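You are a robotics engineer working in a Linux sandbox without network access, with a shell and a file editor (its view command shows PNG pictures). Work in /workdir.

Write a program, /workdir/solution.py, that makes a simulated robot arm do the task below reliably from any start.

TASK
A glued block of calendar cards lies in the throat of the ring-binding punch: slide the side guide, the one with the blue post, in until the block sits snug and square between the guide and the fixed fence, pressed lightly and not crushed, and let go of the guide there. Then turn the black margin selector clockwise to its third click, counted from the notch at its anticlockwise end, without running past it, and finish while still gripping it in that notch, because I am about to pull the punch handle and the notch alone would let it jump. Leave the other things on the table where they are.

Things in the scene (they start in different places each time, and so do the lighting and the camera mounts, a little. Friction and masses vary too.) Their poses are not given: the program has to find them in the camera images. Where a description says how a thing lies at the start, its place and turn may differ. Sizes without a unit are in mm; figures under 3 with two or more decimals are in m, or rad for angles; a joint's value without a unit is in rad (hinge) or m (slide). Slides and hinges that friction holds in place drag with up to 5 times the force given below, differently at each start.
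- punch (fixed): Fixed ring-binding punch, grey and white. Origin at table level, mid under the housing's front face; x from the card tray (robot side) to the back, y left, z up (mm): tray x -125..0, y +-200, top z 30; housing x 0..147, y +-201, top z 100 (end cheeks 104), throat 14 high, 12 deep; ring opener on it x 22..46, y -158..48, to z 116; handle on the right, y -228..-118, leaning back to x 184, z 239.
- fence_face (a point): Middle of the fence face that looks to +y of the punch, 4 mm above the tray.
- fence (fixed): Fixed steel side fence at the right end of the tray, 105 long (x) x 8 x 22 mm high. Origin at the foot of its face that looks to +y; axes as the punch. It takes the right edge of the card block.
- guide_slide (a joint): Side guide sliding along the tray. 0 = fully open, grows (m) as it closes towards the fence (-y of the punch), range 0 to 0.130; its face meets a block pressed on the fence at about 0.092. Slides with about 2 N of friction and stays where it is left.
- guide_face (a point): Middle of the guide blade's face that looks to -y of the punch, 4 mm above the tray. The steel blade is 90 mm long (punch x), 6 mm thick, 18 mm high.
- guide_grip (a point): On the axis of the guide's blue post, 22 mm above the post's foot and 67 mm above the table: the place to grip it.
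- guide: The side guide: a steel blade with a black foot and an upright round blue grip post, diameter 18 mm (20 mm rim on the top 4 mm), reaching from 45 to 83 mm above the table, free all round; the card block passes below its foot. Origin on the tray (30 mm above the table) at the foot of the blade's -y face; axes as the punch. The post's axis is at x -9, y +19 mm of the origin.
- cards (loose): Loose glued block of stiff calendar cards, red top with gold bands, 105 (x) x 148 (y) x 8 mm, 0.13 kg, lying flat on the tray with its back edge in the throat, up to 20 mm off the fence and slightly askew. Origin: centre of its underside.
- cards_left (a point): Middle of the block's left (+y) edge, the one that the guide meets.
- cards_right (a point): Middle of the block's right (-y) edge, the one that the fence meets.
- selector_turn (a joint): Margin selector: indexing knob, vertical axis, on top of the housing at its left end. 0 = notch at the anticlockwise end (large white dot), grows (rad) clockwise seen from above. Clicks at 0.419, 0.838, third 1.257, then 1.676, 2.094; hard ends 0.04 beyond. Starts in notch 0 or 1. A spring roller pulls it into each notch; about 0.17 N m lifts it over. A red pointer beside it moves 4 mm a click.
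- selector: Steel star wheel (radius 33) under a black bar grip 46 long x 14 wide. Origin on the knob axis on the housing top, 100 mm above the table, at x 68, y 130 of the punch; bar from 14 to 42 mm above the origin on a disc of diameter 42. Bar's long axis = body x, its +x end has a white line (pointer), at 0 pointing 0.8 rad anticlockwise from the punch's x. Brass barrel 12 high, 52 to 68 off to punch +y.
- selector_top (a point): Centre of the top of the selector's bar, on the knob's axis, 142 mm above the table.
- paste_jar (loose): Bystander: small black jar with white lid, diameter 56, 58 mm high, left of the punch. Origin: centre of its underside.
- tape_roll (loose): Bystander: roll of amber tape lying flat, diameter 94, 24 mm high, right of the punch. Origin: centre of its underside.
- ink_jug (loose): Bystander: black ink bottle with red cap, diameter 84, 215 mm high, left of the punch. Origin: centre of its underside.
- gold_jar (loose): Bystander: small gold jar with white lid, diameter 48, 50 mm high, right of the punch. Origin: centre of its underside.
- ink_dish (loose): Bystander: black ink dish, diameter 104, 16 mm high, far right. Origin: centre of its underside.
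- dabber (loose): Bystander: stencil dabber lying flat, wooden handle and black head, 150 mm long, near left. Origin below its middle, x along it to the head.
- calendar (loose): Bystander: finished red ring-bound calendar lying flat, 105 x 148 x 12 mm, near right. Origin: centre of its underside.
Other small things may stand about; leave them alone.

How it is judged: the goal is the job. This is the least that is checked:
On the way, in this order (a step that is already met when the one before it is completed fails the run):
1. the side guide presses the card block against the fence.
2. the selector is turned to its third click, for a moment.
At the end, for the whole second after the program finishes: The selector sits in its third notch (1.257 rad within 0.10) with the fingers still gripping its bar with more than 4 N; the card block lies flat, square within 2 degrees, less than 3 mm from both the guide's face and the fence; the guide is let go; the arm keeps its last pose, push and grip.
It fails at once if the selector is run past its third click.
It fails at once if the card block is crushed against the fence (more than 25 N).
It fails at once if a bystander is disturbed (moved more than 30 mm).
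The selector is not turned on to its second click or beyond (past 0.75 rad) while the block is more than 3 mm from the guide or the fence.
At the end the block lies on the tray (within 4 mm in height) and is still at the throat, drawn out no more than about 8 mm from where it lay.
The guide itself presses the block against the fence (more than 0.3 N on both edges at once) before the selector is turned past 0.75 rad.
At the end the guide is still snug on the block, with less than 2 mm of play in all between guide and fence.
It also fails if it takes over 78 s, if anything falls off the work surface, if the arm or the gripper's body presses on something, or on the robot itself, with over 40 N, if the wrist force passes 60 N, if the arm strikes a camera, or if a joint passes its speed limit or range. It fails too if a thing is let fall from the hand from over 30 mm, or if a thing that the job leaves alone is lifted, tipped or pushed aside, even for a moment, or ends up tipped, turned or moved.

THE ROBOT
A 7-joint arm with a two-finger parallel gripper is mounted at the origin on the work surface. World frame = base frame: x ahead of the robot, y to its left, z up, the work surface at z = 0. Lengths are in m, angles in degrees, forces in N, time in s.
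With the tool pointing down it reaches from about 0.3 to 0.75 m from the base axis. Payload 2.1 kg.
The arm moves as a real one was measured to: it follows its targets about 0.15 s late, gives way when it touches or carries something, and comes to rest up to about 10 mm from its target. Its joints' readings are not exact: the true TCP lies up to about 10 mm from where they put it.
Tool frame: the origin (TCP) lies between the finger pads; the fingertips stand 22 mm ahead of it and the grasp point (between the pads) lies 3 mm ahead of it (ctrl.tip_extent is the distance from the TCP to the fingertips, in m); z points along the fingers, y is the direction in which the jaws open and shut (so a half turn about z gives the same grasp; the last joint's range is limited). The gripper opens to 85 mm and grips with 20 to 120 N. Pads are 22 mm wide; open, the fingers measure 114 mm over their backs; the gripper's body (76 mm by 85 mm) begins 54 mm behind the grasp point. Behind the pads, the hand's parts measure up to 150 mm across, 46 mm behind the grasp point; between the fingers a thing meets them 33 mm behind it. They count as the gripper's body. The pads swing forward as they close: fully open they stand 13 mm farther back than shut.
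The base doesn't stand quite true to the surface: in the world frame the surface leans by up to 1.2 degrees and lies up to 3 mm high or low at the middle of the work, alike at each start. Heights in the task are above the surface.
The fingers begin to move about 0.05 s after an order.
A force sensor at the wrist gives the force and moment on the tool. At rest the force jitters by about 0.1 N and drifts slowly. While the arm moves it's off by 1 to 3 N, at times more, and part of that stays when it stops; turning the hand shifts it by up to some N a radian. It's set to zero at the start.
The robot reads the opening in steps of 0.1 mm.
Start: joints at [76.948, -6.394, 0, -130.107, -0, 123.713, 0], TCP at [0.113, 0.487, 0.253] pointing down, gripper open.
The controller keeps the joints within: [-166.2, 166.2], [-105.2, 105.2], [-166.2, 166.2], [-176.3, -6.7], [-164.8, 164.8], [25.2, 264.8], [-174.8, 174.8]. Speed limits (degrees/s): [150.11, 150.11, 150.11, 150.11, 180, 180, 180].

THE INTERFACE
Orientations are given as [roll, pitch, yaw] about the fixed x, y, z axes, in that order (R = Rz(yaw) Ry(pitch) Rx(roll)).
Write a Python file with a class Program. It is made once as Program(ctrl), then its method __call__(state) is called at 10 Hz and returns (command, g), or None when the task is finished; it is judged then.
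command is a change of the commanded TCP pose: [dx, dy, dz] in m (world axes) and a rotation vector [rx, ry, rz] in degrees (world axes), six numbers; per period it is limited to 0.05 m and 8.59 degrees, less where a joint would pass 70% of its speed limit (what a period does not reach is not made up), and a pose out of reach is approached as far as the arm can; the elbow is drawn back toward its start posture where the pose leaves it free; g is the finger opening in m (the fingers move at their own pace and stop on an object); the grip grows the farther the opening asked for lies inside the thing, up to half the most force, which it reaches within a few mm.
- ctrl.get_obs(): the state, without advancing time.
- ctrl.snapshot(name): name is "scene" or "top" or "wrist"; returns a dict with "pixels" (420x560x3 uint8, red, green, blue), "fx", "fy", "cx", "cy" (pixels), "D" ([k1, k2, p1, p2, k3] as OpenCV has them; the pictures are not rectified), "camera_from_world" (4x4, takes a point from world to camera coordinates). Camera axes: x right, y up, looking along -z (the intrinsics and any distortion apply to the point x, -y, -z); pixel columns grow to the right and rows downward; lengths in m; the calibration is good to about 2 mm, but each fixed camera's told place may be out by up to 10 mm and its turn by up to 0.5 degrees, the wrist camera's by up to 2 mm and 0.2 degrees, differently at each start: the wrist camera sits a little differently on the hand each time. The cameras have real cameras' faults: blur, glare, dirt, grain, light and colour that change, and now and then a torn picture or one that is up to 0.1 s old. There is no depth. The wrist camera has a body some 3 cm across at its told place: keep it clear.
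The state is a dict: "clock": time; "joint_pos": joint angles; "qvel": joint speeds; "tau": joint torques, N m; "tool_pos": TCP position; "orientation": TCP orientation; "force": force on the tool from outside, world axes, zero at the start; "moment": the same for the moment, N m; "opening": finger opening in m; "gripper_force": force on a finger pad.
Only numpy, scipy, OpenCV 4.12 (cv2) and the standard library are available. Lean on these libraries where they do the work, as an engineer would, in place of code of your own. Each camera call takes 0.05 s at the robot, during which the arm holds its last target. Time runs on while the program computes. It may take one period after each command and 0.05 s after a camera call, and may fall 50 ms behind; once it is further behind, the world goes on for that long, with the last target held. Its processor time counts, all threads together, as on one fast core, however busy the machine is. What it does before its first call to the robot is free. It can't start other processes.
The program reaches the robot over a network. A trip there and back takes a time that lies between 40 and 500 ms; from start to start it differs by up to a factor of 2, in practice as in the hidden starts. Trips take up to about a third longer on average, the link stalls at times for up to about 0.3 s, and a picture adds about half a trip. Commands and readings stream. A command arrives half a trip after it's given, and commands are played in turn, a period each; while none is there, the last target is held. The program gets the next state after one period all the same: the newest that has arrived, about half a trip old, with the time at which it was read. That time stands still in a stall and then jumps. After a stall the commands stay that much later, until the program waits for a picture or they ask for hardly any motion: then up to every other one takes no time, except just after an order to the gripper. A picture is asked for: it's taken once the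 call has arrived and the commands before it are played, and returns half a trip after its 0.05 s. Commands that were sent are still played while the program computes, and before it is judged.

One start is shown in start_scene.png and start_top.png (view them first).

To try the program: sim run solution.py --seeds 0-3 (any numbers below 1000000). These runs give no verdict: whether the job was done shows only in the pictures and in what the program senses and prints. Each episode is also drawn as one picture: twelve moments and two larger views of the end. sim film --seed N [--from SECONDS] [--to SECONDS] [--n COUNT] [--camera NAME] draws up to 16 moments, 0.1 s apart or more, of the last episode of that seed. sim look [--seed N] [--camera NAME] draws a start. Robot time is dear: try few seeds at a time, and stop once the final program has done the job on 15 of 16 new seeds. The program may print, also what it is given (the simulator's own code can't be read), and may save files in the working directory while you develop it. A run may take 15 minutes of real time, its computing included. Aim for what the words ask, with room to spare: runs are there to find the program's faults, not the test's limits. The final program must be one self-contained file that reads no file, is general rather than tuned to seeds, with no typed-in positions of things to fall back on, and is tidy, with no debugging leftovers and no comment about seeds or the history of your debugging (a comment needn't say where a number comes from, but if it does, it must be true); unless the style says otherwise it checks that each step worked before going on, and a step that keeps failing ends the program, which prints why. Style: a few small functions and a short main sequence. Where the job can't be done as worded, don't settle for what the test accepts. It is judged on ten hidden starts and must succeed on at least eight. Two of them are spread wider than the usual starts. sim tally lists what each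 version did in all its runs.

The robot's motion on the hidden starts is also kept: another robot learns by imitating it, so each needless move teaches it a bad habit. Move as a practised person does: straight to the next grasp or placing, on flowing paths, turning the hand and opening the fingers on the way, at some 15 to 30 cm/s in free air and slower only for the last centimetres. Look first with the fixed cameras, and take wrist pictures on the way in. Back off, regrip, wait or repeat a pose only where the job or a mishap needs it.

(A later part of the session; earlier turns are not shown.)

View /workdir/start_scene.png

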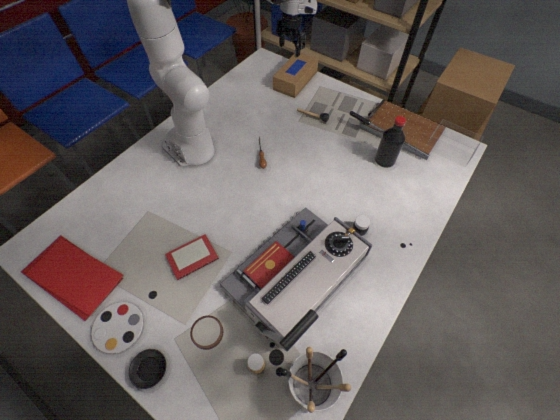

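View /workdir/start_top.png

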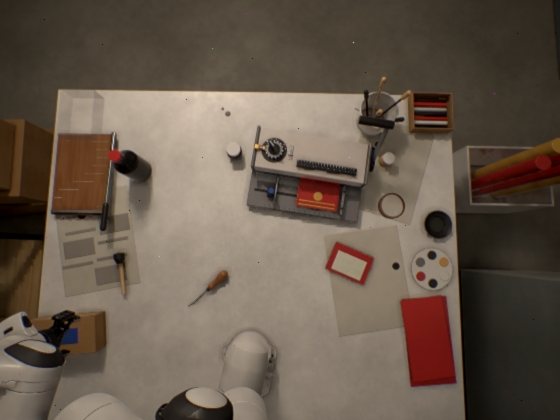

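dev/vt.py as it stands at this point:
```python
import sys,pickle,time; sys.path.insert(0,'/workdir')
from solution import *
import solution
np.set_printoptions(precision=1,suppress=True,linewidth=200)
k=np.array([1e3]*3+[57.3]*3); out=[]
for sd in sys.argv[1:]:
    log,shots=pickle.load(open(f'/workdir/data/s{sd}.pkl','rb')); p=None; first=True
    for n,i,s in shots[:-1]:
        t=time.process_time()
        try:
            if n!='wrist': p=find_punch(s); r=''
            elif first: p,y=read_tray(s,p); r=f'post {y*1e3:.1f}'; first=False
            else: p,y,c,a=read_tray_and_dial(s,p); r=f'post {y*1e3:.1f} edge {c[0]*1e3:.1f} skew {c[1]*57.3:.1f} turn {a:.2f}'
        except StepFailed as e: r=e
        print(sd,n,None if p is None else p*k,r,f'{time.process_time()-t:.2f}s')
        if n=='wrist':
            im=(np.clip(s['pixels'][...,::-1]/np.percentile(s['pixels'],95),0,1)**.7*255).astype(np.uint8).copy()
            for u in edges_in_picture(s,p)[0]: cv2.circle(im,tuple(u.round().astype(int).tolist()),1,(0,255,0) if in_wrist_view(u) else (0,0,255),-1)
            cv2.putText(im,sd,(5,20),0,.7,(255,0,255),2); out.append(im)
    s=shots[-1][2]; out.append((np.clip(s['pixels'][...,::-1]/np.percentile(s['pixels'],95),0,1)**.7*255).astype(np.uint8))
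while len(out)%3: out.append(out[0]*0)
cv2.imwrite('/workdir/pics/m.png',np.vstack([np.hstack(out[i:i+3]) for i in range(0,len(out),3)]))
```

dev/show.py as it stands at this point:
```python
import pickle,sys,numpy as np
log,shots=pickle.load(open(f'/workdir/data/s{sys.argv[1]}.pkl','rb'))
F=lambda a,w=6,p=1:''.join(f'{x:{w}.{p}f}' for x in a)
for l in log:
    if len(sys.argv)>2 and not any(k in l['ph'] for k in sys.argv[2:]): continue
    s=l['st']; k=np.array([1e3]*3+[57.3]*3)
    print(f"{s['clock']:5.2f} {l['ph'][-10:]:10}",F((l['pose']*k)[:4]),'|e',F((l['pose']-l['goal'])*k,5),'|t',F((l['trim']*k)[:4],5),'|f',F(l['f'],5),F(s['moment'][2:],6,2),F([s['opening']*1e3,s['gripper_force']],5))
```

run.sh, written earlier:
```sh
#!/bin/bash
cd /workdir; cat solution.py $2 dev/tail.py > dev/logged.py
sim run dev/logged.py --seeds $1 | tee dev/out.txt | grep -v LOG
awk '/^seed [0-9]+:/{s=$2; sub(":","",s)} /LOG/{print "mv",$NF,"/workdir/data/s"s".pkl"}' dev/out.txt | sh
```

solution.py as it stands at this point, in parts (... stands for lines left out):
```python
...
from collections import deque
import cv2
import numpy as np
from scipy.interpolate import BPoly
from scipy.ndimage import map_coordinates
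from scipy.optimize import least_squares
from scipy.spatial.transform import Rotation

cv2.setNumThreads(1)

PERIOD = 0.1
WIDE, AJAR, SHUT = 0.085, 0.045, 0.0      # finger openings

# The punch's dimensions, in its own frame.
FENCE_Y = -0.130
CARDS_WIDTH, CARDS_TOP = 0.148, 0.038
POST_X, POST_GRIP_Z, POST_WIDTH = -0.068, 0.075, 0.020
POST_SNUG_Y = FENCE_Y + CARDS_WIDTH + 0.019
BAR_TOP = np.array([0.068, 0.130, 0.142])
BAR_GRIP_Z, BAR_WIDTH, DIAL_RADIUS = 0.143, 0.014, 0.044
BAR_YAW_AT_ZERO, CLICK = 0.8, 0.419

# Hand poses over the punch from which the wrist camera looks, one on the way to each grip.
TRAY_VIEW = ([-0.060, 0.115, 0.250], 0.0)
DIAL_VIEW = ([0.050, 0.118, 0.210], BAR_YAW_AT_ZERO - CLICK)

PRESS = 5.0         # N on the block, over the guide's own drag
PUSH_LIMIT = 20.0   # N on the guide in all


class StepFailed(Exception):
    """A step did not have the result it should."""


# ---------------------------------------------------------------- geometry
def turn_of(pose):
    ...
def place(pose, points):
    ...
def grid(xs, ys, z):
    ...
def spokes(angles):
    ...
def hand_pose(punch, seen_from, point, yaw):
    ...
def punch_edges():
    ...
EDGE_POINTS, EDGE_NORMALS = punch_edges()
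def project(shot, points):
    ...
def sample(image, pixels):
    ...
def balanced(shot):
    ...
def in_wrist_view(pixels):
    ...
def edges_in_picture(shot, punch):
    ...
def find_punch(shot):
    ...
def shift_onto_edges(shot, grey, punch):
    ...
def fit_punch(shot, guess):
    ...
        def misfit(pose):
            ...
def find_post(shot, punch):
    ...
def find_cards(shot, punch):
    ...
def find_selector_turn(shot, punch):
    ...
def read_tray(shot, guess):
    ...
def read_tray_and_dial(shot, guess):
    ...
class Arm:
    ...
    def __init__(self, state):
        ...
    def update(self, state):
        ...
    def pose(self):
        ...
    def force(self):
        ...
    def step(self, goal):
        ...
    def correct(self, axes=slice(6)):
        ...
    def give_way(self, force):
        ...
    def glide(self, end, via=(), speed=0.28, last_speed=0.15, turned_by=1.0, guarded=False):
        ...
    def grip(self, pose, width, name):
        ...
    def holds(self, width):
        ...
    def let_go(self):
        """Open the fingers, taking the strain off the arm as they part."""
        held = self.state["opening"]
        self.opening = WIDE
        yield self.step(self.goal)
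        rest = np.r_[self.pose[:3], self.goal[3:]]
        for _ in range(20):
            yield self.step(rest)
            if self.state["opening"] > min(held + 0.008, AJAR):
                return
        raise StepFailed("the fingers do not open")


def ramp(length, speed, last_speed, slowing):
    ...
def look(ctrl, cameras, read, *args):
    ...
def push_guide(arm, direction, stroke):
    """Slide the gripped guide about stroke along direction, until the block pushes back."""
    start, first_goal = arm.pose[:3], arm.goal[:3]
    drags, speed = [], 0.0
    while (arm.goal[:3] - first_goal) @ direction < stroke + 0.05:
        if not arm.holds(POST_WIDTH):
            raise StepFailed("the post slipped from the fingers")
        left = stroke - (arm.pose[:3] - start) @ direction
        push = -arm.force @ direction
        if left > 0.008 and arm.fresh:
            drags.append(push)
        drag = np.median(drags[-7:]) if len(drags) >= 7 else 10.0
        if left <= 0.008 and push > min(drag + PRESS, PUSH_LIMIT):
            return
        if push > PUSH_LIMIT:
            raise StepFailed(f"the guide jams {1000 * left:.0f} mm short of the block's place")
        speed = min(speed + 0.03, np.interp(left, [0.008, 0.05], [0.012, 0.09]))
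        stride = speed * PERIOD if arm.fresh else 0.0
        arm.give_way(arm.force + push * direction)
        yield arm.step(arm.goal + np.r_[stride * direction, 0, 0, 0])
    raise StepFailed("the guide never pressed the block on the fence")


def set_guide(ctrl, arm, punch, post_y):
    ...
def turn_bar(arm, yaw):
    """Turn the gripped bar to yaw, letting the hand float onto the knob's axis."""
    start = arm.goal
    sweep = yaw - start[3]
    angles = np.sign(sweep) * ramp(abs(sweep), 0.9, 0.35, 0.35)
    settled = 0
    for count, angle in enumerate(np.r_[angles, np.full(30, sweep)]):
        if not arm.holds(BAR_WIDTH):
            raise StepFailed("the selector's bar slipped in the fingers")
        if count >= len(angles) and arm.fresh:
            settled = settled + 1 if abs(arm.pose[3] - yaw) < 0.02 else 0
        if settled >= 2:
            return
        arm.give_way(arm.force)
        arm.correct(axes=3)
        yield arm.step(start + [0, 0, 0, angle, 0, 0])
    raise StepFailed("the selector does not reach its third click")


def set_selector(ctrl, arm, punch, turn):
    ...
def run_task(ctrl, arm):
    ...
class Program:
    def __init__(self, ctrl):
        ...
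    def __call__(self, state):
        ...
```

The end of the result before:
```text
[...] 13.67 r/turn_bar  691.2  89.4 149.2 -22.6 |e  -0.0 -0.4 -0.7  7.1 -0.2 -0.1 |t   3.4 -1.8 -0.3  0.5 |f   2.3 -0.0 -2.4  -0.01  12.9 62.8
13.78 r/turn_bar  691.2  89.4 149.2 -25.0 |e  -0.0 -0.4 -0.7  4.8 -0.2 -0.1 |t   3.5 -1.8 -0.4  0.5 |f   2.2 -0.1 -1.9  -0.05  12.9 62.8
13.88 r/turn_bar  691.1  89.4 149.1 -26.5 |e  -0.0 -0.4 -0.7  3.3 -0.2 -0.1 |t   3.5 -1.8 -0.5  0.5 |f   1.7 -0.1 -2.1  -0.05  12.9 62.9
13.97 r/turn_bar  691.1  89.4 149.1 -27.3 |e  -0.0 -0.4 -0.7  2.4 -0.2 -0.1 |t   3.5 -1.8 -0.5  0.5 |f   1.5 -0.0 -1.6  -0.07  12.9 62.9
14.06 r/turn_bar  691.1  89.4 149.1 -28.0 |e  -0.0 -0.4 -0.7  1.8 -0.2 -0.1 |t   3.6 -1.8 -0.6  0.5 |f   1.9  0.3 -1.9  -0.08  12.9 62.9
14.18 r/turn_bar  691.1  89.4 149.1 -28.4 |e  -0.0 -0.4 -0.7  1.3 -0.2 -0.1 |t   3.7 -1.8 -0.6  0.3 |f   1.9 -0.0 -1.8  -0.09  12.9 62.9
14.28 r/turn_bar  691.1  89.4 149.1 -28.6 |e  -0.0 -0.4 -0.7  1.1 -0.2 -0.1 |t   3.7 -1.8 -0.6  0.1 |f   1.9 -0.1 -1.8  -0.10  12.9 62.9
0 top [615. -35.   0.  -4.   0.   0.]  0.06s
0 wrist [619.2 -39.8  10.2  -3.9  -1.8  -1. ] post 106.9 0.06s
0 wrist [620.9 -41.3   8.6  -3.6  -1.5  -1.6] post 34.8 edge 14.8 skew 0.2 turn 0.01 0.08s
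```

```bash
cd /workdir; python3 - <<'E'
s=open('solution.py').read()
def rep(a,b):
    global s
    assert s.count(a)==1,a
    s=s.replace(a,b)
rep('''        """Open the fingers, taking the strain off the arm as they part."""
        held = self.state["opening"]
        self.opening = WIDE
        yield self.step(self.goal)
        rest = np.r_[self.pose[:3], self.goal[3:]]
''','''        """Take the strain off the arm, so that it does not spring on, and open the fingers."""
        held = self.state["opening"]
        rest = np.r_[self.pose[:3], self.goal[3:]]
        for _ in range(2):
            yield self.step(rest)
        self.opening = WIDE
''')
rep("min(held + 0.008, AJAR)","min(held + 0.002, AJAR)")
rep("FENCE_Y = -0.130","FENCE_Y = -0.132")
rep("[0.008, 0.05], [0.012, 0.09]","[0.014, 0.06], [0.015, 0.09]")
rep('''    settled = 0
''','''    arm.trim[3] = np.sign(sweep) * WRIST_SLACK
    settled = 0
''')
rep("abs(arm.pose[3] - yaw) < 0.02","abs(arm.pose[3] - yaw) < 0.015")
rep('''PRESS = 5.0         # N on the block, over the guide's own drag
PUSH_LIMIT = 20.0   # N on the guide in all
''','''PRESS = 4.0          # N on the block, over the guide's own drag
PUSH_LIMIT = 19.0    # N on the guide in all
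WRIST_SLACK = 0.015  # rad by which friction holds the wrist short of its target
''')
open('solution.py','w').write(s)
E
dev/run.sh 1-3; python3 dev/vt.py 1 2 3; python3 dev/show.py 1 push let_go turn_bar; for s in 2 3; do python3 dev/show.py $s push let_go; python3 dev/show.py $s turn_bar | tail -5; done
```

View /workdir/pics/m.png

```text
seed 1: ran (14.52 s)
  peaks (forces smoothed over 0.04 s; joint_speed as a share of its limit): {'wrist_N': 18.41, 'joint_speed': 0.27}
  printed:
    Guide set: guide -2.5 mm from snug, block -3.9 mm off the fence and 1.7 degrees askew
    Selector turned from notch 1 to notch 3 and held with 62 N
seed 2: ran (22.89 s)
  peaks (forces smoothed over 0.04 s; joint_speed as a share of its limit): {'wrist_N': 16.25, 'joint_speed': 0.33}
  printed:
    Guide not set: guide 2.6 mm from snug, block -0.8 mm off the fence and 0.4 degrees askew
    Guide set: guide -0.7 mm from snug, block -1.0 mm off the fence and -0.0 degrees askew
    Selector turned from notch 1 to notch 3 and held with 63 N
seed 3: ran (15.23 s)
  peaks (forces smoothed over 0.04 s; joint_speed as a share of its limit): {'wrist_N': 14.82, 'joint_speed': 0.26}
  printed:
    Looking again: only 76 edge points of the punch fit the wrist picture
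    Guide set: guide 2.3 mm from snug, block 1.5 mm off the fence and 1.1 degrees askew
    Selector turned from notch 1 to notch 3 and held with 62 N
seed 1 drawn, picture: /workdir/pics/film_8_1.png
seed 2 drawn, picture: /workdir/pics/film_8_2.png
seed 3 drawn, picture: /workdir/pics/film_8_3.png
3 run
1 top [550. -25.   0.   8.   0.   0.]  0.07s
1 wrist [572.2 -43.4   9.2   8.2  -1.1  -2.2] post 113.1 0.07s
1 wrist [573.1 -45.5   7.9   8.2  -1.2  -2.1] post 32.5 edge 12.1 skew 1.7 turn 0.43 0.08s
2 top [ 645. -115.    0.    6.    0.    0.]  0.06s
2 wrist [ 642.6 -127.1   14.2    7.6   -1.9    0.5] post 101.3 0.07s
2 wrist [ 648.1 -127.4    8.7    7.4   -1.6   -1.5] post 37.6 edge 15.2 skew 0.4 turn 0.46 0.08s
2 wrist [ 648.1 -126.9    9.     7.3   -1.6   -1.6] post 34.3 edge 15.0 skew -0.0 turn 0.47 0.08s
3 top [ 630. -115.    0.    2.    0.    0.]  0.07s
3 wrist [ 630. -115.    0.    2.    0.    0.] only 76 edge points of the punch fit the wrist picture 0.06s
3 wrist [ 634.5 -118.7   12.     3.5   -1.     0. ] post 93.5 0.07s
3 wrist [ 636.3 -121.7   12.9    3.1   -1.9   -0.5] post 37.3 edge 17.5 skew 1.1 turn 0.43 0.08s
 4.96 push_guide  481.2  66.0  80.6   8.3 |e   1.5  5.3  2.4  0.1  0.3 -0.0 |t   5.9  1.5  1.6  0.5 |f  -7.0 -1.0  8.6   0.03  16.4 61.3
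 5.05 push_guide  481.2  66.0  80.6   8.3 |e   0.6 11.2  2.4  0.1  0.4 -0.0 |t   5.1  1.5  2.6  0.5 |f  -6.9  0.7  9.0   0.04  16.4 61.3
 5.16 push_guide  481.2  66.0  80.6   8.3 |e  -0.7 20.1  2.4  0.1  0.5 -0.0 |t   4.4  1.5  3.6  0.5 |f  -6.6 -0.1  9.8   0.05  16.4 61.3
 5.26 push_guide  481.2  65.8  80.6   8.2 |e  -1.9 28.8  2.5  0.0  0.5 -0.0 |t   3.7  1.5  4.6  0.5 |f  -6.9  2.7  8.2   0.07  16.4 61.1
 5.35 push_guide  481.3  65.6  80.6   8.3 |e  -3.1 37.5  2.5  0.1  0.6 -0.0 |t   3.0  1.5  5.5  0.5 |f  -7.0  6.7  7.1   0.07  16.4 61.0
 5.46 push_guide  481.5  63.5  80.7   8.4 |e  -4.2 44.3  2.5  0.2  0.6  0.0 |t   2.4  1.5  6.1  0.5 |f  -6.7  8.8  5.8   0.06  16.4 60.9
 5.56 push_guide  482.4  55.9  80.7   8.4 |e  -4.5 45.6  2.6  0.2  0.6  0.0 |t   2.1  1.5  6.6  0.5 |f  -5.0  8.6  4.9   0.09  16.4 60.8
 5.66 push_guide  483.6  45.3  80.7   8.3 |e  -4.7 43.7  2.6  0.1  0.6  0.0 |t   2.1  1.5  6.6  0.5 |f  -1.6  8.6  1.4   0.10  16.4 60.6
 5.73 push_guide  484.4  37.5  80.9   8.3 |e  -4.9 43.5  2.7  0.1  0.6  0.0 |t   2.3  1.5  6.2  0.5 |f   1.2  9.7 -4.1   0.11  16.4 60.0
 5.83 push_guide  485.5  28.3  81.0   8.3 |e  -4.6 40.3  2.8  0.1  0.6 -0.1 |t   2.8  1.5  5.2  0.5 |f   3.6  9.3 -8.1   0.11  16.4 59.7
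 5.96 push_guide  486.8  18.0  81.0   8.3 |e  -4.1 34.4  2.9  0.1  0.6 -0.2 |t   3.2  1.5  4.2  0.5 |f   3.4  9.3 -9.0   0.10  16.4 59.6
 6.06 push_guide  487.7  10.1  81.0   8.3 |e  -3.5 29.5  2.9  0.1  0.6 -0.3 |t   3.8  1.5  3.4  0.5 |f   3.9  8.8 -7.0   0.11  16.4 59.7
 6.14 push_guide  488.5   4.1  81.0   8.4 |e  -3.1 25.6  2.9  0.2  0.7 -0.3 |t   4.2  1.5  2.7  0.5 |f   2.9  9.3 -6.3   0.10  16.4 59.8
 6.25 push_guide  489.3  -2.0  81.0   8.4 |e  -2.5 21.0  2.9  0.2  0.7 -0.3 |t   4.4  1.5  2.3  0.5 |f   1.7  9.2 -4.2   0.09  16.4 59.9
 6.36 push_guide  489.7  -5.7  81.0   8.4 |e  -2.2 18.8  2.9  0.2  0.7 -0.3 |t   4.4  1.5  2.0  0.5 |f   0.5  9.1 -3.4   0.09  16.4 60.0
 6.46 push_guide  490.0  -7.7  81.0   8.4 |e  -2.2 18.3  2.9  0.2  0.8 -0.4 |t   4.4  1.5  1.9  0.5 |f   0.0  9.1 -2.3   0.09  16.4 60.1
 6.55 push_guide  490.1  -8.9  81.0   8.5 |e  -2.3 18.6  2.9  0.3  0.8 -0.4 |t   4.4  1.5  1.9  0.5 |f  -0.1  9.4 -1.6   0.08  16.4 60.2
 6.66 push_guide  490.3  -9.7  81.0   8.5 |e  -2.4 19.2  2.9  0.3  0.9 -0.4 |t   4.4  1.5  1.9  0.5 |f  -1.2  9.3 -0.7   0.07  16.4 60.3
 6.76 push_guide  490.3  -9.8  81.0   8.5 |e  -2.5 20.6  2.8  0.3  0.9 -0.4 |t   4.4  1.5  2.0  0.5 |f  -2.6 11.4  2.2   0.09  16.4 60.6
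 6.85 push_guide  490.3  -9.9  81.0   8.5 |e  -2.7 22.0  2.8  0.3  1.0 -0.4 |t   4.3  1.5  2.3  0.5 |f  -3.9 12.2  3.9   0.11  16.4 60.9
 6.95 ide/let_go  490.4  -9.9  80.9   8.5 |e   0.0  0.0  0.0  0.3  1.0 -0.4 |t   4.3  1.5  2.3  0.5 |f  -5.3 13.4  5.8   0.10  16.4 61.1
 7.06 ide/let_go  490.4 -10.0  80.9   8.6 |e   0.0 -0.1 -0.0  0.4  1.1 -0.4 |t   4.3  1.5  2.3  0.5 |f  -6.5 14.4  7.6   0.11  16.4 61.4
 7.15 ide/let_go  490.4 -10.0  80.9   8.6 |e   0.1 -0.1 -0.0  0.4  1.2 -0.4 |t   4.3  1.5  2.3  0.5 |f  -7.6 15.3  8.7   0.12  16.4 61.5
 7.24 ide/let_go  490.5  -9.3  81.0   8.7 |e   0.1  0.7  0.0  0.5  1.2 -0.4 |t   4.3  1.5  2.3  0.5 |f  -7.2 -0.5  6.2  -0.06  16.4 61.7
10.97 r/turn_bar  613.0  97.8 148.6  30.4 |e  -1.1  0.7 -0.6  1.0  0.0  0.3 |t   1.8 -1.3  0.2 -1.0 |f  -2.7  1.1 11.2  -0.08  13.2 34.7
11.07 r/turn_bar  612.9  97.9 148.7  30.3 |e  -1.1  0.8 -0.5  1.9  0.0  0.3 |t   1.8 -1.3  0.7 -1.1 |f  -1.3  0.0  5.1  -0.07  12.7 62.9
11.16 r/turn_bar  612.9  97.9 148.7  30.3 |e  -1.1  0.8 -0.5  4.0  0.0  0.3 |t   1.8 -1.3  1.0 -1.2 |f  -1.0  0.1  3.1  -0.06  12.7 62.8
11.28 r/turn_bar  612.9  97.9 148.7  29.8 |e  -1.1  0.8 -0.5  6.6  0.0  0.3 |t   1.7 -1.3  1.4 -1.2 |f  -2.5 -0.0  4.3   0.21  12.7 62.9
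11.38 r/turn_bar  612.9  97.9 148.7  29.1 |e  -1.1  0.8 -0.5  9.9  0.0  0.3 |t   1.5 -1.3  1.8 -1.2 |f  -2.4  0.0  4.4   0.23  12.7 63.0
11.47 r/turn_bar  612.9  98.0 148.7  27.8 |e  -1.1  0.9 -0.5 13.4 -0.0  0.3 |t   1.3 -1.3  2.2 -1.2 |f  -2.8 -0.2  4.0   0.19  12.7 62.9
11.57 r/turn_bar  612.9  98.1 148.8  25.7 |e  -1.1  1.0 -0.4 16.3 -0.1  0.3 |t   1.0 -1.3  2.6 -1.2 |f  -3.7  0.4  4.0   0.17  12.7 62.8
11.65 r/turn_bar  612.9  98.2 148.8  23.5 |e  -1.2  1.1 -0.4 19.0 -0.2  0.2 |t   0.6 -1.3  2.9 -1.2 |f  -4.1  0.1  3.9   0.13  12.7 62.8
11.78 r/turn_bar  612.9  98.5 148.8  18.8 |e  -1.2  1.3 -0.4 18.9 -0.4  0.2 |t   0.2 -1.3  3.2 -1.2 |f  -4.6  1.2  3.6   0.07  12.7 62.8
11.88 r/turn_bar  612.8  98.7 148.9  14.3 |e  -1.2  1.6 -0.3 18.5 -0.6  0.2 |t  -0.3 -1.3  3.6 -1.2 |f  -4.7  1.8  3.6   0.00  12.7 62.8
11.97 r/turn_bar  612.8  99.0 148.9   9.4 |e  -1.3  1.8 -0.3 17.3 -0.7  0.2 |t  -0.6 -1.3  3.7 -1.2 |f  -3.0  0.9  2.5  -0.06  12.7 62.6
12.07 r/turn_bar  612.6  99.1 148.9   4.7 |e  -1.4  2.0 -0.3 15.7 -0.7  0.2 |t  -0.7 -1.1  3.7 -1.2 |f  -2.4  2.6  1.3   0.23  12.7 62.7
12.18 r/turn_bar  612.6  99.3 148.9   0.5 |e  -1.5  2.2 -0.3 13.9 -0.8  0.1 |t  -0.7 -0.9  3.7 -1.2 |f  -1.3  2.9 -0.4   0.16  12.7 62.3
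12.27 r/turn_bar  612.5  99.5 149.0  -3.3 |e  -1.5  2.3 -0.2 12.0 -0.8  0.1 |t  -0.7 -0.6  3.5 -1.2 |f   0.9  3.5 -3.0   0.13  12.7 62.1
12.37 r/turn_bar  612.5  99.6 149.0  -7.0 |e  -1.5  2.5 -0.2  9.6 -0.8  0.1 |t  -0.7 -0.4  3.3 -1.2 |f   0.8  2.9 -3.0   0.07  12.7 62.0
12.47 r/turn_bar  612.6  99.8 149.0 -10.3 |e  -1.5  2.6 -0.2  7.1 -0.8  0.1 |t  -0.7 -0.1  3.1 -1.2 |f   1.0  3.5 -2.4   0.02  12.7 62.0
12.57 r/turn_bar  612.6  99.9 149.0 -13.1 |e  -1.5  2.8 -0.2  4.7 -0.8  0.1 |t  -0.7  0.2  3.0 -1.2 |f   1.4  3.4 -2.4  -0.02  12.7 62.0
12.68 r/turn_bar  612.6 100.0 149.0 -15.2 |e  -1.5  2.9 -0.2  2.8 -0.8  0.1 |t  -0.7  0.5  2.9 -1.2 |f   1.3  3.4 -2.0  -0.05  12.7 62.1
12.78 r/turn_bar  612.6 100.1 149.0 -16.6 |e  -1.5  3.0 -0.2  1.3 -0.8  0.1 |t  -0.7  0.7  2.8 -1.2 |f   1.1  2.9 -2.4  -0.07  12.7 62.1
12.88 r/turn_bar  612.6 100.1 149.0 -17.6 |e  -1.4  3.0 -0.2  0.4 -0.8  0.0 |t  -0.7  0.9  2.6 -1.2 |f   1.6  3.1 -2.7  -0.08  12.7 62.1
 6.07 push_guide  567.5 -26.5  87.1   7.5 |e   3.2  4.3  1.2 -0.1  0.8 -0.8 |t   6.5  1.2  1.2  0.5 |f  -2.4  0.4  6.3  -0.02  16.2 61.0
 6.21 push_guide  567.5 -26.5  87.1   7.4 |e   2.4 10.2  1.2 -0.1  1.0 -0.8 |t   6.4  1.2  1.9  0.5 |f  -2.7 -0.3  6.1   0.01  16.2 61.0
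 6.28 push_guide  567.5 -26.5  87.1   7.4 |e   1.2 19.1  1.2 -0.2  1.0 -0.8 |t   6.2  1.2  2.7  0.5 |f  -2.6 -0.5  6.2   0.01  16.2 61.0
 6.41 push_guide  567.5 -26.5  87.1   7.4 |e  -0.0 28.0  1.2 -0.2  1.2 -0.8 |t   6.0  1.2  3.3  0.5 |f  -2.6 -0.8  6.1   0.03  16.2 61.1
 6.51 push_guide  567.5 -26.6  87.1   7.3 |e  -1.2 36.8  1.2 -0.2  1.2 -0.8 |t   5.9  1.2  4.0  0.5 |f  -2.5  0.5  5.6   0.01  16.2 61.1
 6.60 push_guide  567.5 -26.9  87.2   7.3 |e  -2.4 45.5  1.2 -0.3  1.3 -0.8 |t   5.8  1.2  4.4  0.5 |f  -2.4  2.8  4.6   0.01  16.2 61.0
 6.67 push_guide  567.6 -27.8  87.2   7.2 |e  -3.5 53.5  1.3 -0.4  1.4 -0.8 |t   5.8  1.2  4.6  0.5 |f  -2.1  3.6  2.8   0.03  16.2 60.9
 6.79 push_guide  568.3 -35.2  87.4   7.1 |e  -3.9 54.8  1.5 -0.5  1.4 -1.0 |t   6.1  1.2  4.2  0.5 |f   3.1  4.9 -4.1   0.05  16.2 60.2
 6.90 push_guide  569.4 -45.8  87.5   7.0 |e  -3.7 51.1  1.6 -0.6  1.4 -1.3 |t   6.4  1.2  3.7  0.5 |f   3.0  3.8 -5.0   0.05  16.2 60.0
 6.98 push_guide  570.4 -54.2  87.6   7.0 |e  -3.5 48.2  1.7 -0.6  1.4 -1.4 |t   6.7  1.2  3.3  0.5 |f   2.9  3.3 -4.2   0.06  16.2 60.0
 7.10 push_guide  571.6 -65.0  87.7   7.0 |e  -2.8 41.2  1.7 -0.6  1.4 -1.5 |t   6.8  1.2  2.9  0.5 |f   2.0  3.8 -4.5   0.04  16.2 60.0
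 7.19 push_guide  572.5 -72.9  87.7   7.0 |e  -2.2 35.9  1.8 -0.6  1.4 -1.6 |t   6.9  1.2  2.4  0.5 |f   1.6  3.8 -4.3   0.03  16.2 60.0
 7.31 push_guide  573.6 -82.6  87.8   7.0 |e  -1.3 27.6  1.9 -0.6  1.3 -1.7 |t   6.9  1.2  2.2  0.5 |f   0.4  3.4 -3.1   0.04  16.2 60.1
 7.36 push_guide  574.0 -86.2  87.8   7.0 |e  -1.1 25.5  1.9 -0.6  1.3 -1.8 |t   6.9  1.2  2.0  0.5 |f  -0.3  4.5 -2.5   0.02  16.2 60.2
 7.50 push_guide  574.7 -91.5  87.8   7.1 |e  -0.6 21.7  1.9 -0.5  1.5 -1.8 |t   6.7  1.2  2.2  0.5 |f  -3.7  6.4  2.6   0.02  16.2 61.0
 7.58 ide/let_go  574.7 -91.7  87.8   7.1 |e   0.0  0.0  0.0 -0.5  1.6 -1.8 |t   6.7  1.2  2.2  0.5 |f  -3.8  9.6  1.4  -0.01  16.2 60.9
 7.70 ide/let_go  574.7 -91.9  87.8   7.1 |e   0.0 -0.1  0.0 -0.5  1.7 -1.8 |t   6.7  1.2  2.2  0.5 |f  -3.8 10.4  0.7  -0.01  16.2 61.0
 7.78 ide/let_go  574.7 -91.9  87.8   7.1 |e   0.0 -0.2  0.0 -0.5  1.8 -1.8 |t   6.7  1.2  2.2  0.5 |f  -4.0 11.0  0.6  -0.01  16.2 61.1
 7.91 ide/let_go  574.7 -92.0  87.8   7.1 |e   0.0 -0.3  0.0 -0.5  2.0 -1.8 |t   6.7  1.2  2.2  0.5 |f  -3.8 12.0  0.4  -0.01  16.2 61.2
 8.01 ide/let_go  574.7 -91.4  87.8   7.2 |e   0.1  0.3 -0.0 -0.4  2.0 -1.7 |t   6.7  1.2  2.2  0.5 |f  -5.0  3.5  1.2  -0.02  16.2 61.6
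 8.10 ide/let_go  574.7 -91.0  87.7   7.8 |e   0.1  0.7 -0.1  0.2  1.7 -1.7 |t   6.7  1.2  2.2  0.5 |f  -4.4 -1.0  1.5  -0.11  16.2 61.3
12.90 push_guide  570.2 -90.0  84.0   7.9 |e  -0.3  4.3  3.0  0.5  0.4 -1.5 |t   5.0  1.8  1.8 -0.6 |f  -5.8  2.2  5.9   0.06  16.4 60.7
12.97 push_guide  570.2 -90.3  84.0   7.8 |e  -0.5  5.5  3.0  0.4  0.4 -1.5 |t   4.6  1.8  2.5 -0.6 |f  -4.2  1.8  5.8   0.05  16.4 60.6
13.09 push_guide  570.2 -90.3  83.9   7.8 |e  -0.7  7.1  3.0  0.4  0.4 -1.5 |t   4.3  1.8  3.1 -0.6 |f  -4.3  1.5  6.0   0.05  16.4 60.6
13.20 push_guide  570.2 -90.3  83.9   7.8 |e  -0.9  8.5  3.0  0.4  0.4 -1.5 |t   3.8  1.8  3.8 -0.6 |f  -4.5  1.6  6.0   0.06  16.4 60.6
13.30 push_guide  570.2 -90.4  84.0   7.8 |e  -1.1  9.9  3.0  0.4  0.4 -1.5 |t   3.4  1.8  4.5 -0.6 |f  -4.8  2.4  6.1   0.07  16.4 60.6
13.38 push_guide  570.2 -90.8  84.0   7.7 |e  -1.3 11.0  3.1  0.3  0.5 -1.6 |t   3.2  1.8  4.8 -0.6 |f  -3.1  2.2  3.5   0.09  16.4 60.3
13.47 push_guide  570.2 -91.2  84.1   7.7 |e  -1.4 12.1  3.1  0.3  0.5 -1.6 |t   3.1  1.8  4.9 -0.6 |f  -2.3  2.6  2.3   0.09  16.4 60.1
13.59 push_guide  570.2 -91.3  84.1   7.6 |e  -1.6 13.4  3.1  0.2  0.5 -1.6 |t   3.0  1.8  5.1 -0.6 |f  -3.3  4.4  2.7   0.12  16.4 60.2
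13.68 push_guide  570.2 -91.4  84.1   7.6 |e  -1.8 14.9  3.1  0.2  0.6 -1.6 |t   2.8  1.8  5.3 -0.6 |f  -3.5  5.7  3.1   0.14  16.4 60.2
13.80 push_guide  570.3 -91.5  84.1   7.6 |e  -2.0 16.3  3.1  0.2  0.6 -1.6 |t   2.6  1.8  5.6 -0.6 |f  -4.0  6.9  3.6   0.15  16.4 60.2
13.89 push_guide  570.3 -91.5  84.1   7.6 |e  -2.1 17.7  3.1  0.2  0.7 -1.6 |t   2.3  1.8  6.0 -0.6 |f  -4.4  7.9  4.0   0.18  16.4 60.2
13.99 push_guide  570.3 -91.6  84.1   7.5 |e  -2.3 19.1  3.1  0.1  0.7 -1.6 |t   2.0  1.8  6.4 -0.6 |f  -4.7  9.0  4.3   0.19  16.4 60.3
14.09 push_guide  570.3 -91.7  84.1   7.5 |e  -2.5 20.5  3.1  0.1  0.8 -1.6 |t   1.7  1.8  6.9 -0.6 |f  -5.1  9.9  4.6   0.22  16.4 60.3
14.20 push_guide  570.3 -91.8  84.1   7.4 |e  -2.7 21.9  3.1  0.0  0.8 -1.6 |t   1.3  1.8  7.4 -0.6 |f  -5.4 10.9  4.8   0.24  16.4 60.2
14.28 push_guide  570.3 -91.8  84.1   7.4 |e  -2.9 23.3  3.2 -0.0  0.9 -1.6 |t   1.0  1.8  7.8 -0.6 |f  -5.3 11.9  4.4   0.27  16.4 60.2
14.39 push_guide  570.3 -91.9  84.1   7.3 |e  -3.1 24.7  3.2 -0.1  0.9 -1.6 |t   0.7  1.8  8.2 -0.6 |f  -5.0 12.7  3.8   0.28  16.4 60.1
14.51 ide/let_go  570.3 -92.0  84.2   7.2 |e   0.0  0.0  0.0 -0.2  1.0 -1.6 |t   0.7  1.8  8.2 -0.6 |f  -4.6 13.8  2.8   0.32  16.4 60.0
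14.58 ide/let_go  570.3 -92.1  84.2   7.1 |e   0.0 -0.1  0.0 -0.3  1.1 -1.6 |t   0.7  1.8  8.2 -0.6 |f  -4.5 14.7  2.4   0.32  16.4 60.0
14.68 ide/let_go  570.3 -92.1  84.2   7.1 |e  -0.0 -0.1  0.0 -0.3  1.1 -1.6 |t   0.7  1.8  8.2 -0.6 |f  -4.0 15.5  1.8   0.34  16.4 59.9
14.78 ide/let_go  570.3 -91.8  84.2   7.1 |e   0.0  0.2  0.0 -0.3  1.2 -1.7 |t   0.7  1.8  8.2 -0.6 |f  -4.6 10.0  1.1   0.29  16.4 59.9
14.91 ide/let_go  570.4 -91.1  84.2   7.1 |e   0.1  0.9  0.1 -0.3  1.2 -1.7 |t   0.7  1.8  8.2 -0.6 |f  -3.6 -0.8 -1.6   0.16  16.4 59.8
20.64 r/turn_bar  694.9  15.8 150.1 -13.1 |e   2.0 -0.7  0.7  5.8 -1.0 -0.3 |t   3.8 -2.5  2.3 -1.0 |f   0.7  1.1 -2.0  -0.00  12.7 63.1
20.73 r/turn_bar  694.9  15.8 150.1 -15.0 |e   1.9 -0.8  0.7  3.8 -1.0 -0.3 |t   3.8 -2.5  2.1 -1.0 |f   0.7  0.8 -2.2  -0.04  12.7 63.0
20.82 r/turn_bar  694.9  15.7 150.1 -16.6 |e   1.9 -0.8  0.7  2.3 -1.0 -0.3 |t   3.8 -2.5  2.1 -1.0 |f   0.3  0.6 -1.8  -0.07  12.7 62.9
20.93 r/turn_bar  694.9  15.7 150.1 -17.9 |e   1.9 -0.9  0.7  1.0 -1.0 -0.3 |t   3.8 -2.5  2.1 -1.0 |f   0.7  0.6 -1.6  -0.08  12.7 62.9
21.03 r/turn_bar  694.9  15.7 150.1 -18.6 |e   1.9 -0.9  0.7  0.2 -1.0 -0.3 |t   3.8 -2.5  2.1 -1.0 |f   0.6  0.9 -1.4  -0.08  12.7 62.9
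 5.95 push_guide  564.5 -23.4  87.2   3.5 |e   3.2  5.0  2.1  0.0  0.7 -0.6 |t   6.2  1.1  2.2  0.5 |f  -3.5 -0.4  7.2   0.06  16.2 60.4
 6.03 push_guide  564.5 -23.5  87.2   3.5 |e   2.9 10.9  2.1 -0.0  0.8 -0.6 |t   5.9  1.1  3.0  0.5 |f  -3.6  0.7  6.6   0.05  16.2 60.3
 6.16 push_guide  564.5 -23.5  87.2   3.4 |e   2.3 19.9  2.1 -0.1  1.0 -0.6 |t   5.6  1.1  3.7  0.5 |f  -3.4  0.1  6.2   0.06  16.2 60.5
 6.26 push_guide  564.5 -23.7  87.3   3.4 |e   1.8 28.7  2.2 -0.2  1.1 -0.6 |t   5.3  1.1  4.3  0.5 |f  -3.2  1.8  5.4   0.07  16.2 60.6
 6.35 push_guide  564.5 -23.9  87.3   3.3 |e   1.2 37.4  2.2 -0.2  1.2 -0.7 |t   5.2  1.1  4.7  0.5 |f  -2.9  5.1  4.4   0.07  16.2 60.5
 6.46 push_guide  564.5 -25.2  87.3   3.3 |e   0.7 44.8  2.2 -0.2  1.3 -0.7 |t   5.2  1.1  4.9  0.5 |f  -1.3  7.1  3.1   0.06  16.2 60.6
 6.53 push_guide  564.6 -29.5  87.5   3.3 |e   0.3 48.6  2.4 -0.3  1.4 -0.7 |t   5.2  1.1  4.9  0.5 |f   0.3  7.5 -1.5   0.07  16.2 60.2
 6.64 push_guide  564.8 -40.0  87.6   3.2 |e   0.1 44.4  2.5 -0.3  1.4 -0.9 |t   5.5  1.1  4.4  0.5 |f   3.1  7.5 -4.8   0.07  16.2 59.8
 6.73 push_guide  565.0 -49.6  87.6   3.2 |e   0.0 39.6  2.5 -0.4  1.3 -1.1 |t   5.9  1.1  3.8  0.5 |f   3.7  6.8 -5.7   0.07  16.2 59.7
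 6.83 push_guide  565.3 -58.8  87.7   3.2 |e   0.1 33.7  2.6 -0.4  1.4 -1.2 |t   6.0  1.1  3.2  0.5 |f   2.0  6.5 -5.5   0.07  16.2 59.8
 6.95 push_guide  565.6 -67.7  87.7   3.1 |e   0.3 26.6  2.6 -0.4  1.4 -1.3 |t   6.1  1.1  2.7  0.5 |f   1.6  6.5 -4.8   0.06  16.2 59.9
 7.03 push_guide  565.8 -72.8  87.7   3.1 |e   0.4 22.9  2.6 -0.4  1.4 -1.3 |t   6.1  1.1  2.3  0.5 |f   1.0  6.0 -4.0   0.04  16.2 60.1
 7.15 push_guide  565.9 -77.6  87.7   3.2 |e   0.4 19.7  2.6 -0.4  1.5 -1.4 |t   6.1  1.1  2.1  0.5 |f   0.7  6.9 -3.1   0.06  16.2 60.4
 7.24 push_guide  566.0 -78.3  87.7   3.2 |e   0.4 20.5  2.6 -0.3  1.6 -1.4 |t   6.1  1.1  2.1  0.5 |f  -1.9 10.0  0.5   0.07  16.2 60.8
 7.32 ide/let_go  566.0 -78.4  87.6   3.2 |e   0.0  0.0  0.0 -0.3  1.7 -1.4 |t   6.1  1.1  2.1  0.5 |f  -4.5 10.7  3.6   0.06  16.2 61.3
 7.44 ide/let_go  566.0 -78.5  87.6   3.2 |e   0.0 -0.1 -0.0 -0.3  1.8 -1.4 |t   6.1  1.1  2.1  0.5 |f  -6.3 11.3  6.6   0.07  16.2 61.9
 7.55 ide/let_go  566.0 -78.6  87.6   3.2 |e   0.0 -0.2 -0.0 -0.3  1.9 -1.4 |t   6.1  1.1  2.1  0.5 |f  -6.0 12.0  6.1   0.08  16.2 62.0
 7.62 ide/let_go  566.1 -78.2  87.6   3.2 |e   0.1  0.2 -0.0 -0.3  2.0 -1.4 |t   6.1  1.1  2.1  0.5 |f  -6.7  6.0  6.2   0.06  16.2 62.5
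 7.74 ide/let_go  566.1 -77.6  87.6   3.8 |e   0.1  0.8 -0.1  0.3  1.7 -1.3 |t   6.1  1.1  2.1  0.5 |f  -6.2 -1.0  4.9  -0.04  16.2 62.1
13.12 r/turn_bar  695.3  19.3 151.6 -15.0 |e  -0.1  0.5 -0.5  7.6 -0.5  0.1 |t   1.6 -3.0  2.0 -1.1 |f   1.0  0.6 -1.6   0.01  12.7 62.3
13.22 r/turn_bar  695.3  19.3 151.6 -17.9 |e  -0.1  0.5 -0.5  5.1 -0.5  0.1 |t   1.6 -3.0  1.9 -1.1 |f   0.9  0.7 -1.6  -0.05  12.7 62.3
13.32 r/turn_bar  695.3  19.3 151.6 -20.0 |e  -0.1  0.5 -0.5  3.1 -0.4  0.1 |t   1.6 -3.0  1.9 -1.1 |f   1.1  0.8 -1.4  -0.06  12.7 62.3
13.39 r/turn_bar  695.3  19.3 151.6 -21.1 |e  -0.1  0.5 -0.5  2.0 -0.4  0.1 |t   1.6 -3.0  1.9 -1.1 |f   1.3  0.7 -1.7  -0.07  12.7 62.3
13.50 r/turn_bar  695.4  19.3 151.6 -22.4 |e  -0.1  0.5 -0.5  0.7 -0.4  0.1 |t   1.6 -3.0  1.9 -1.1 |f   1.5  1.2 -1.8  -0.09  12.7 62.3
```

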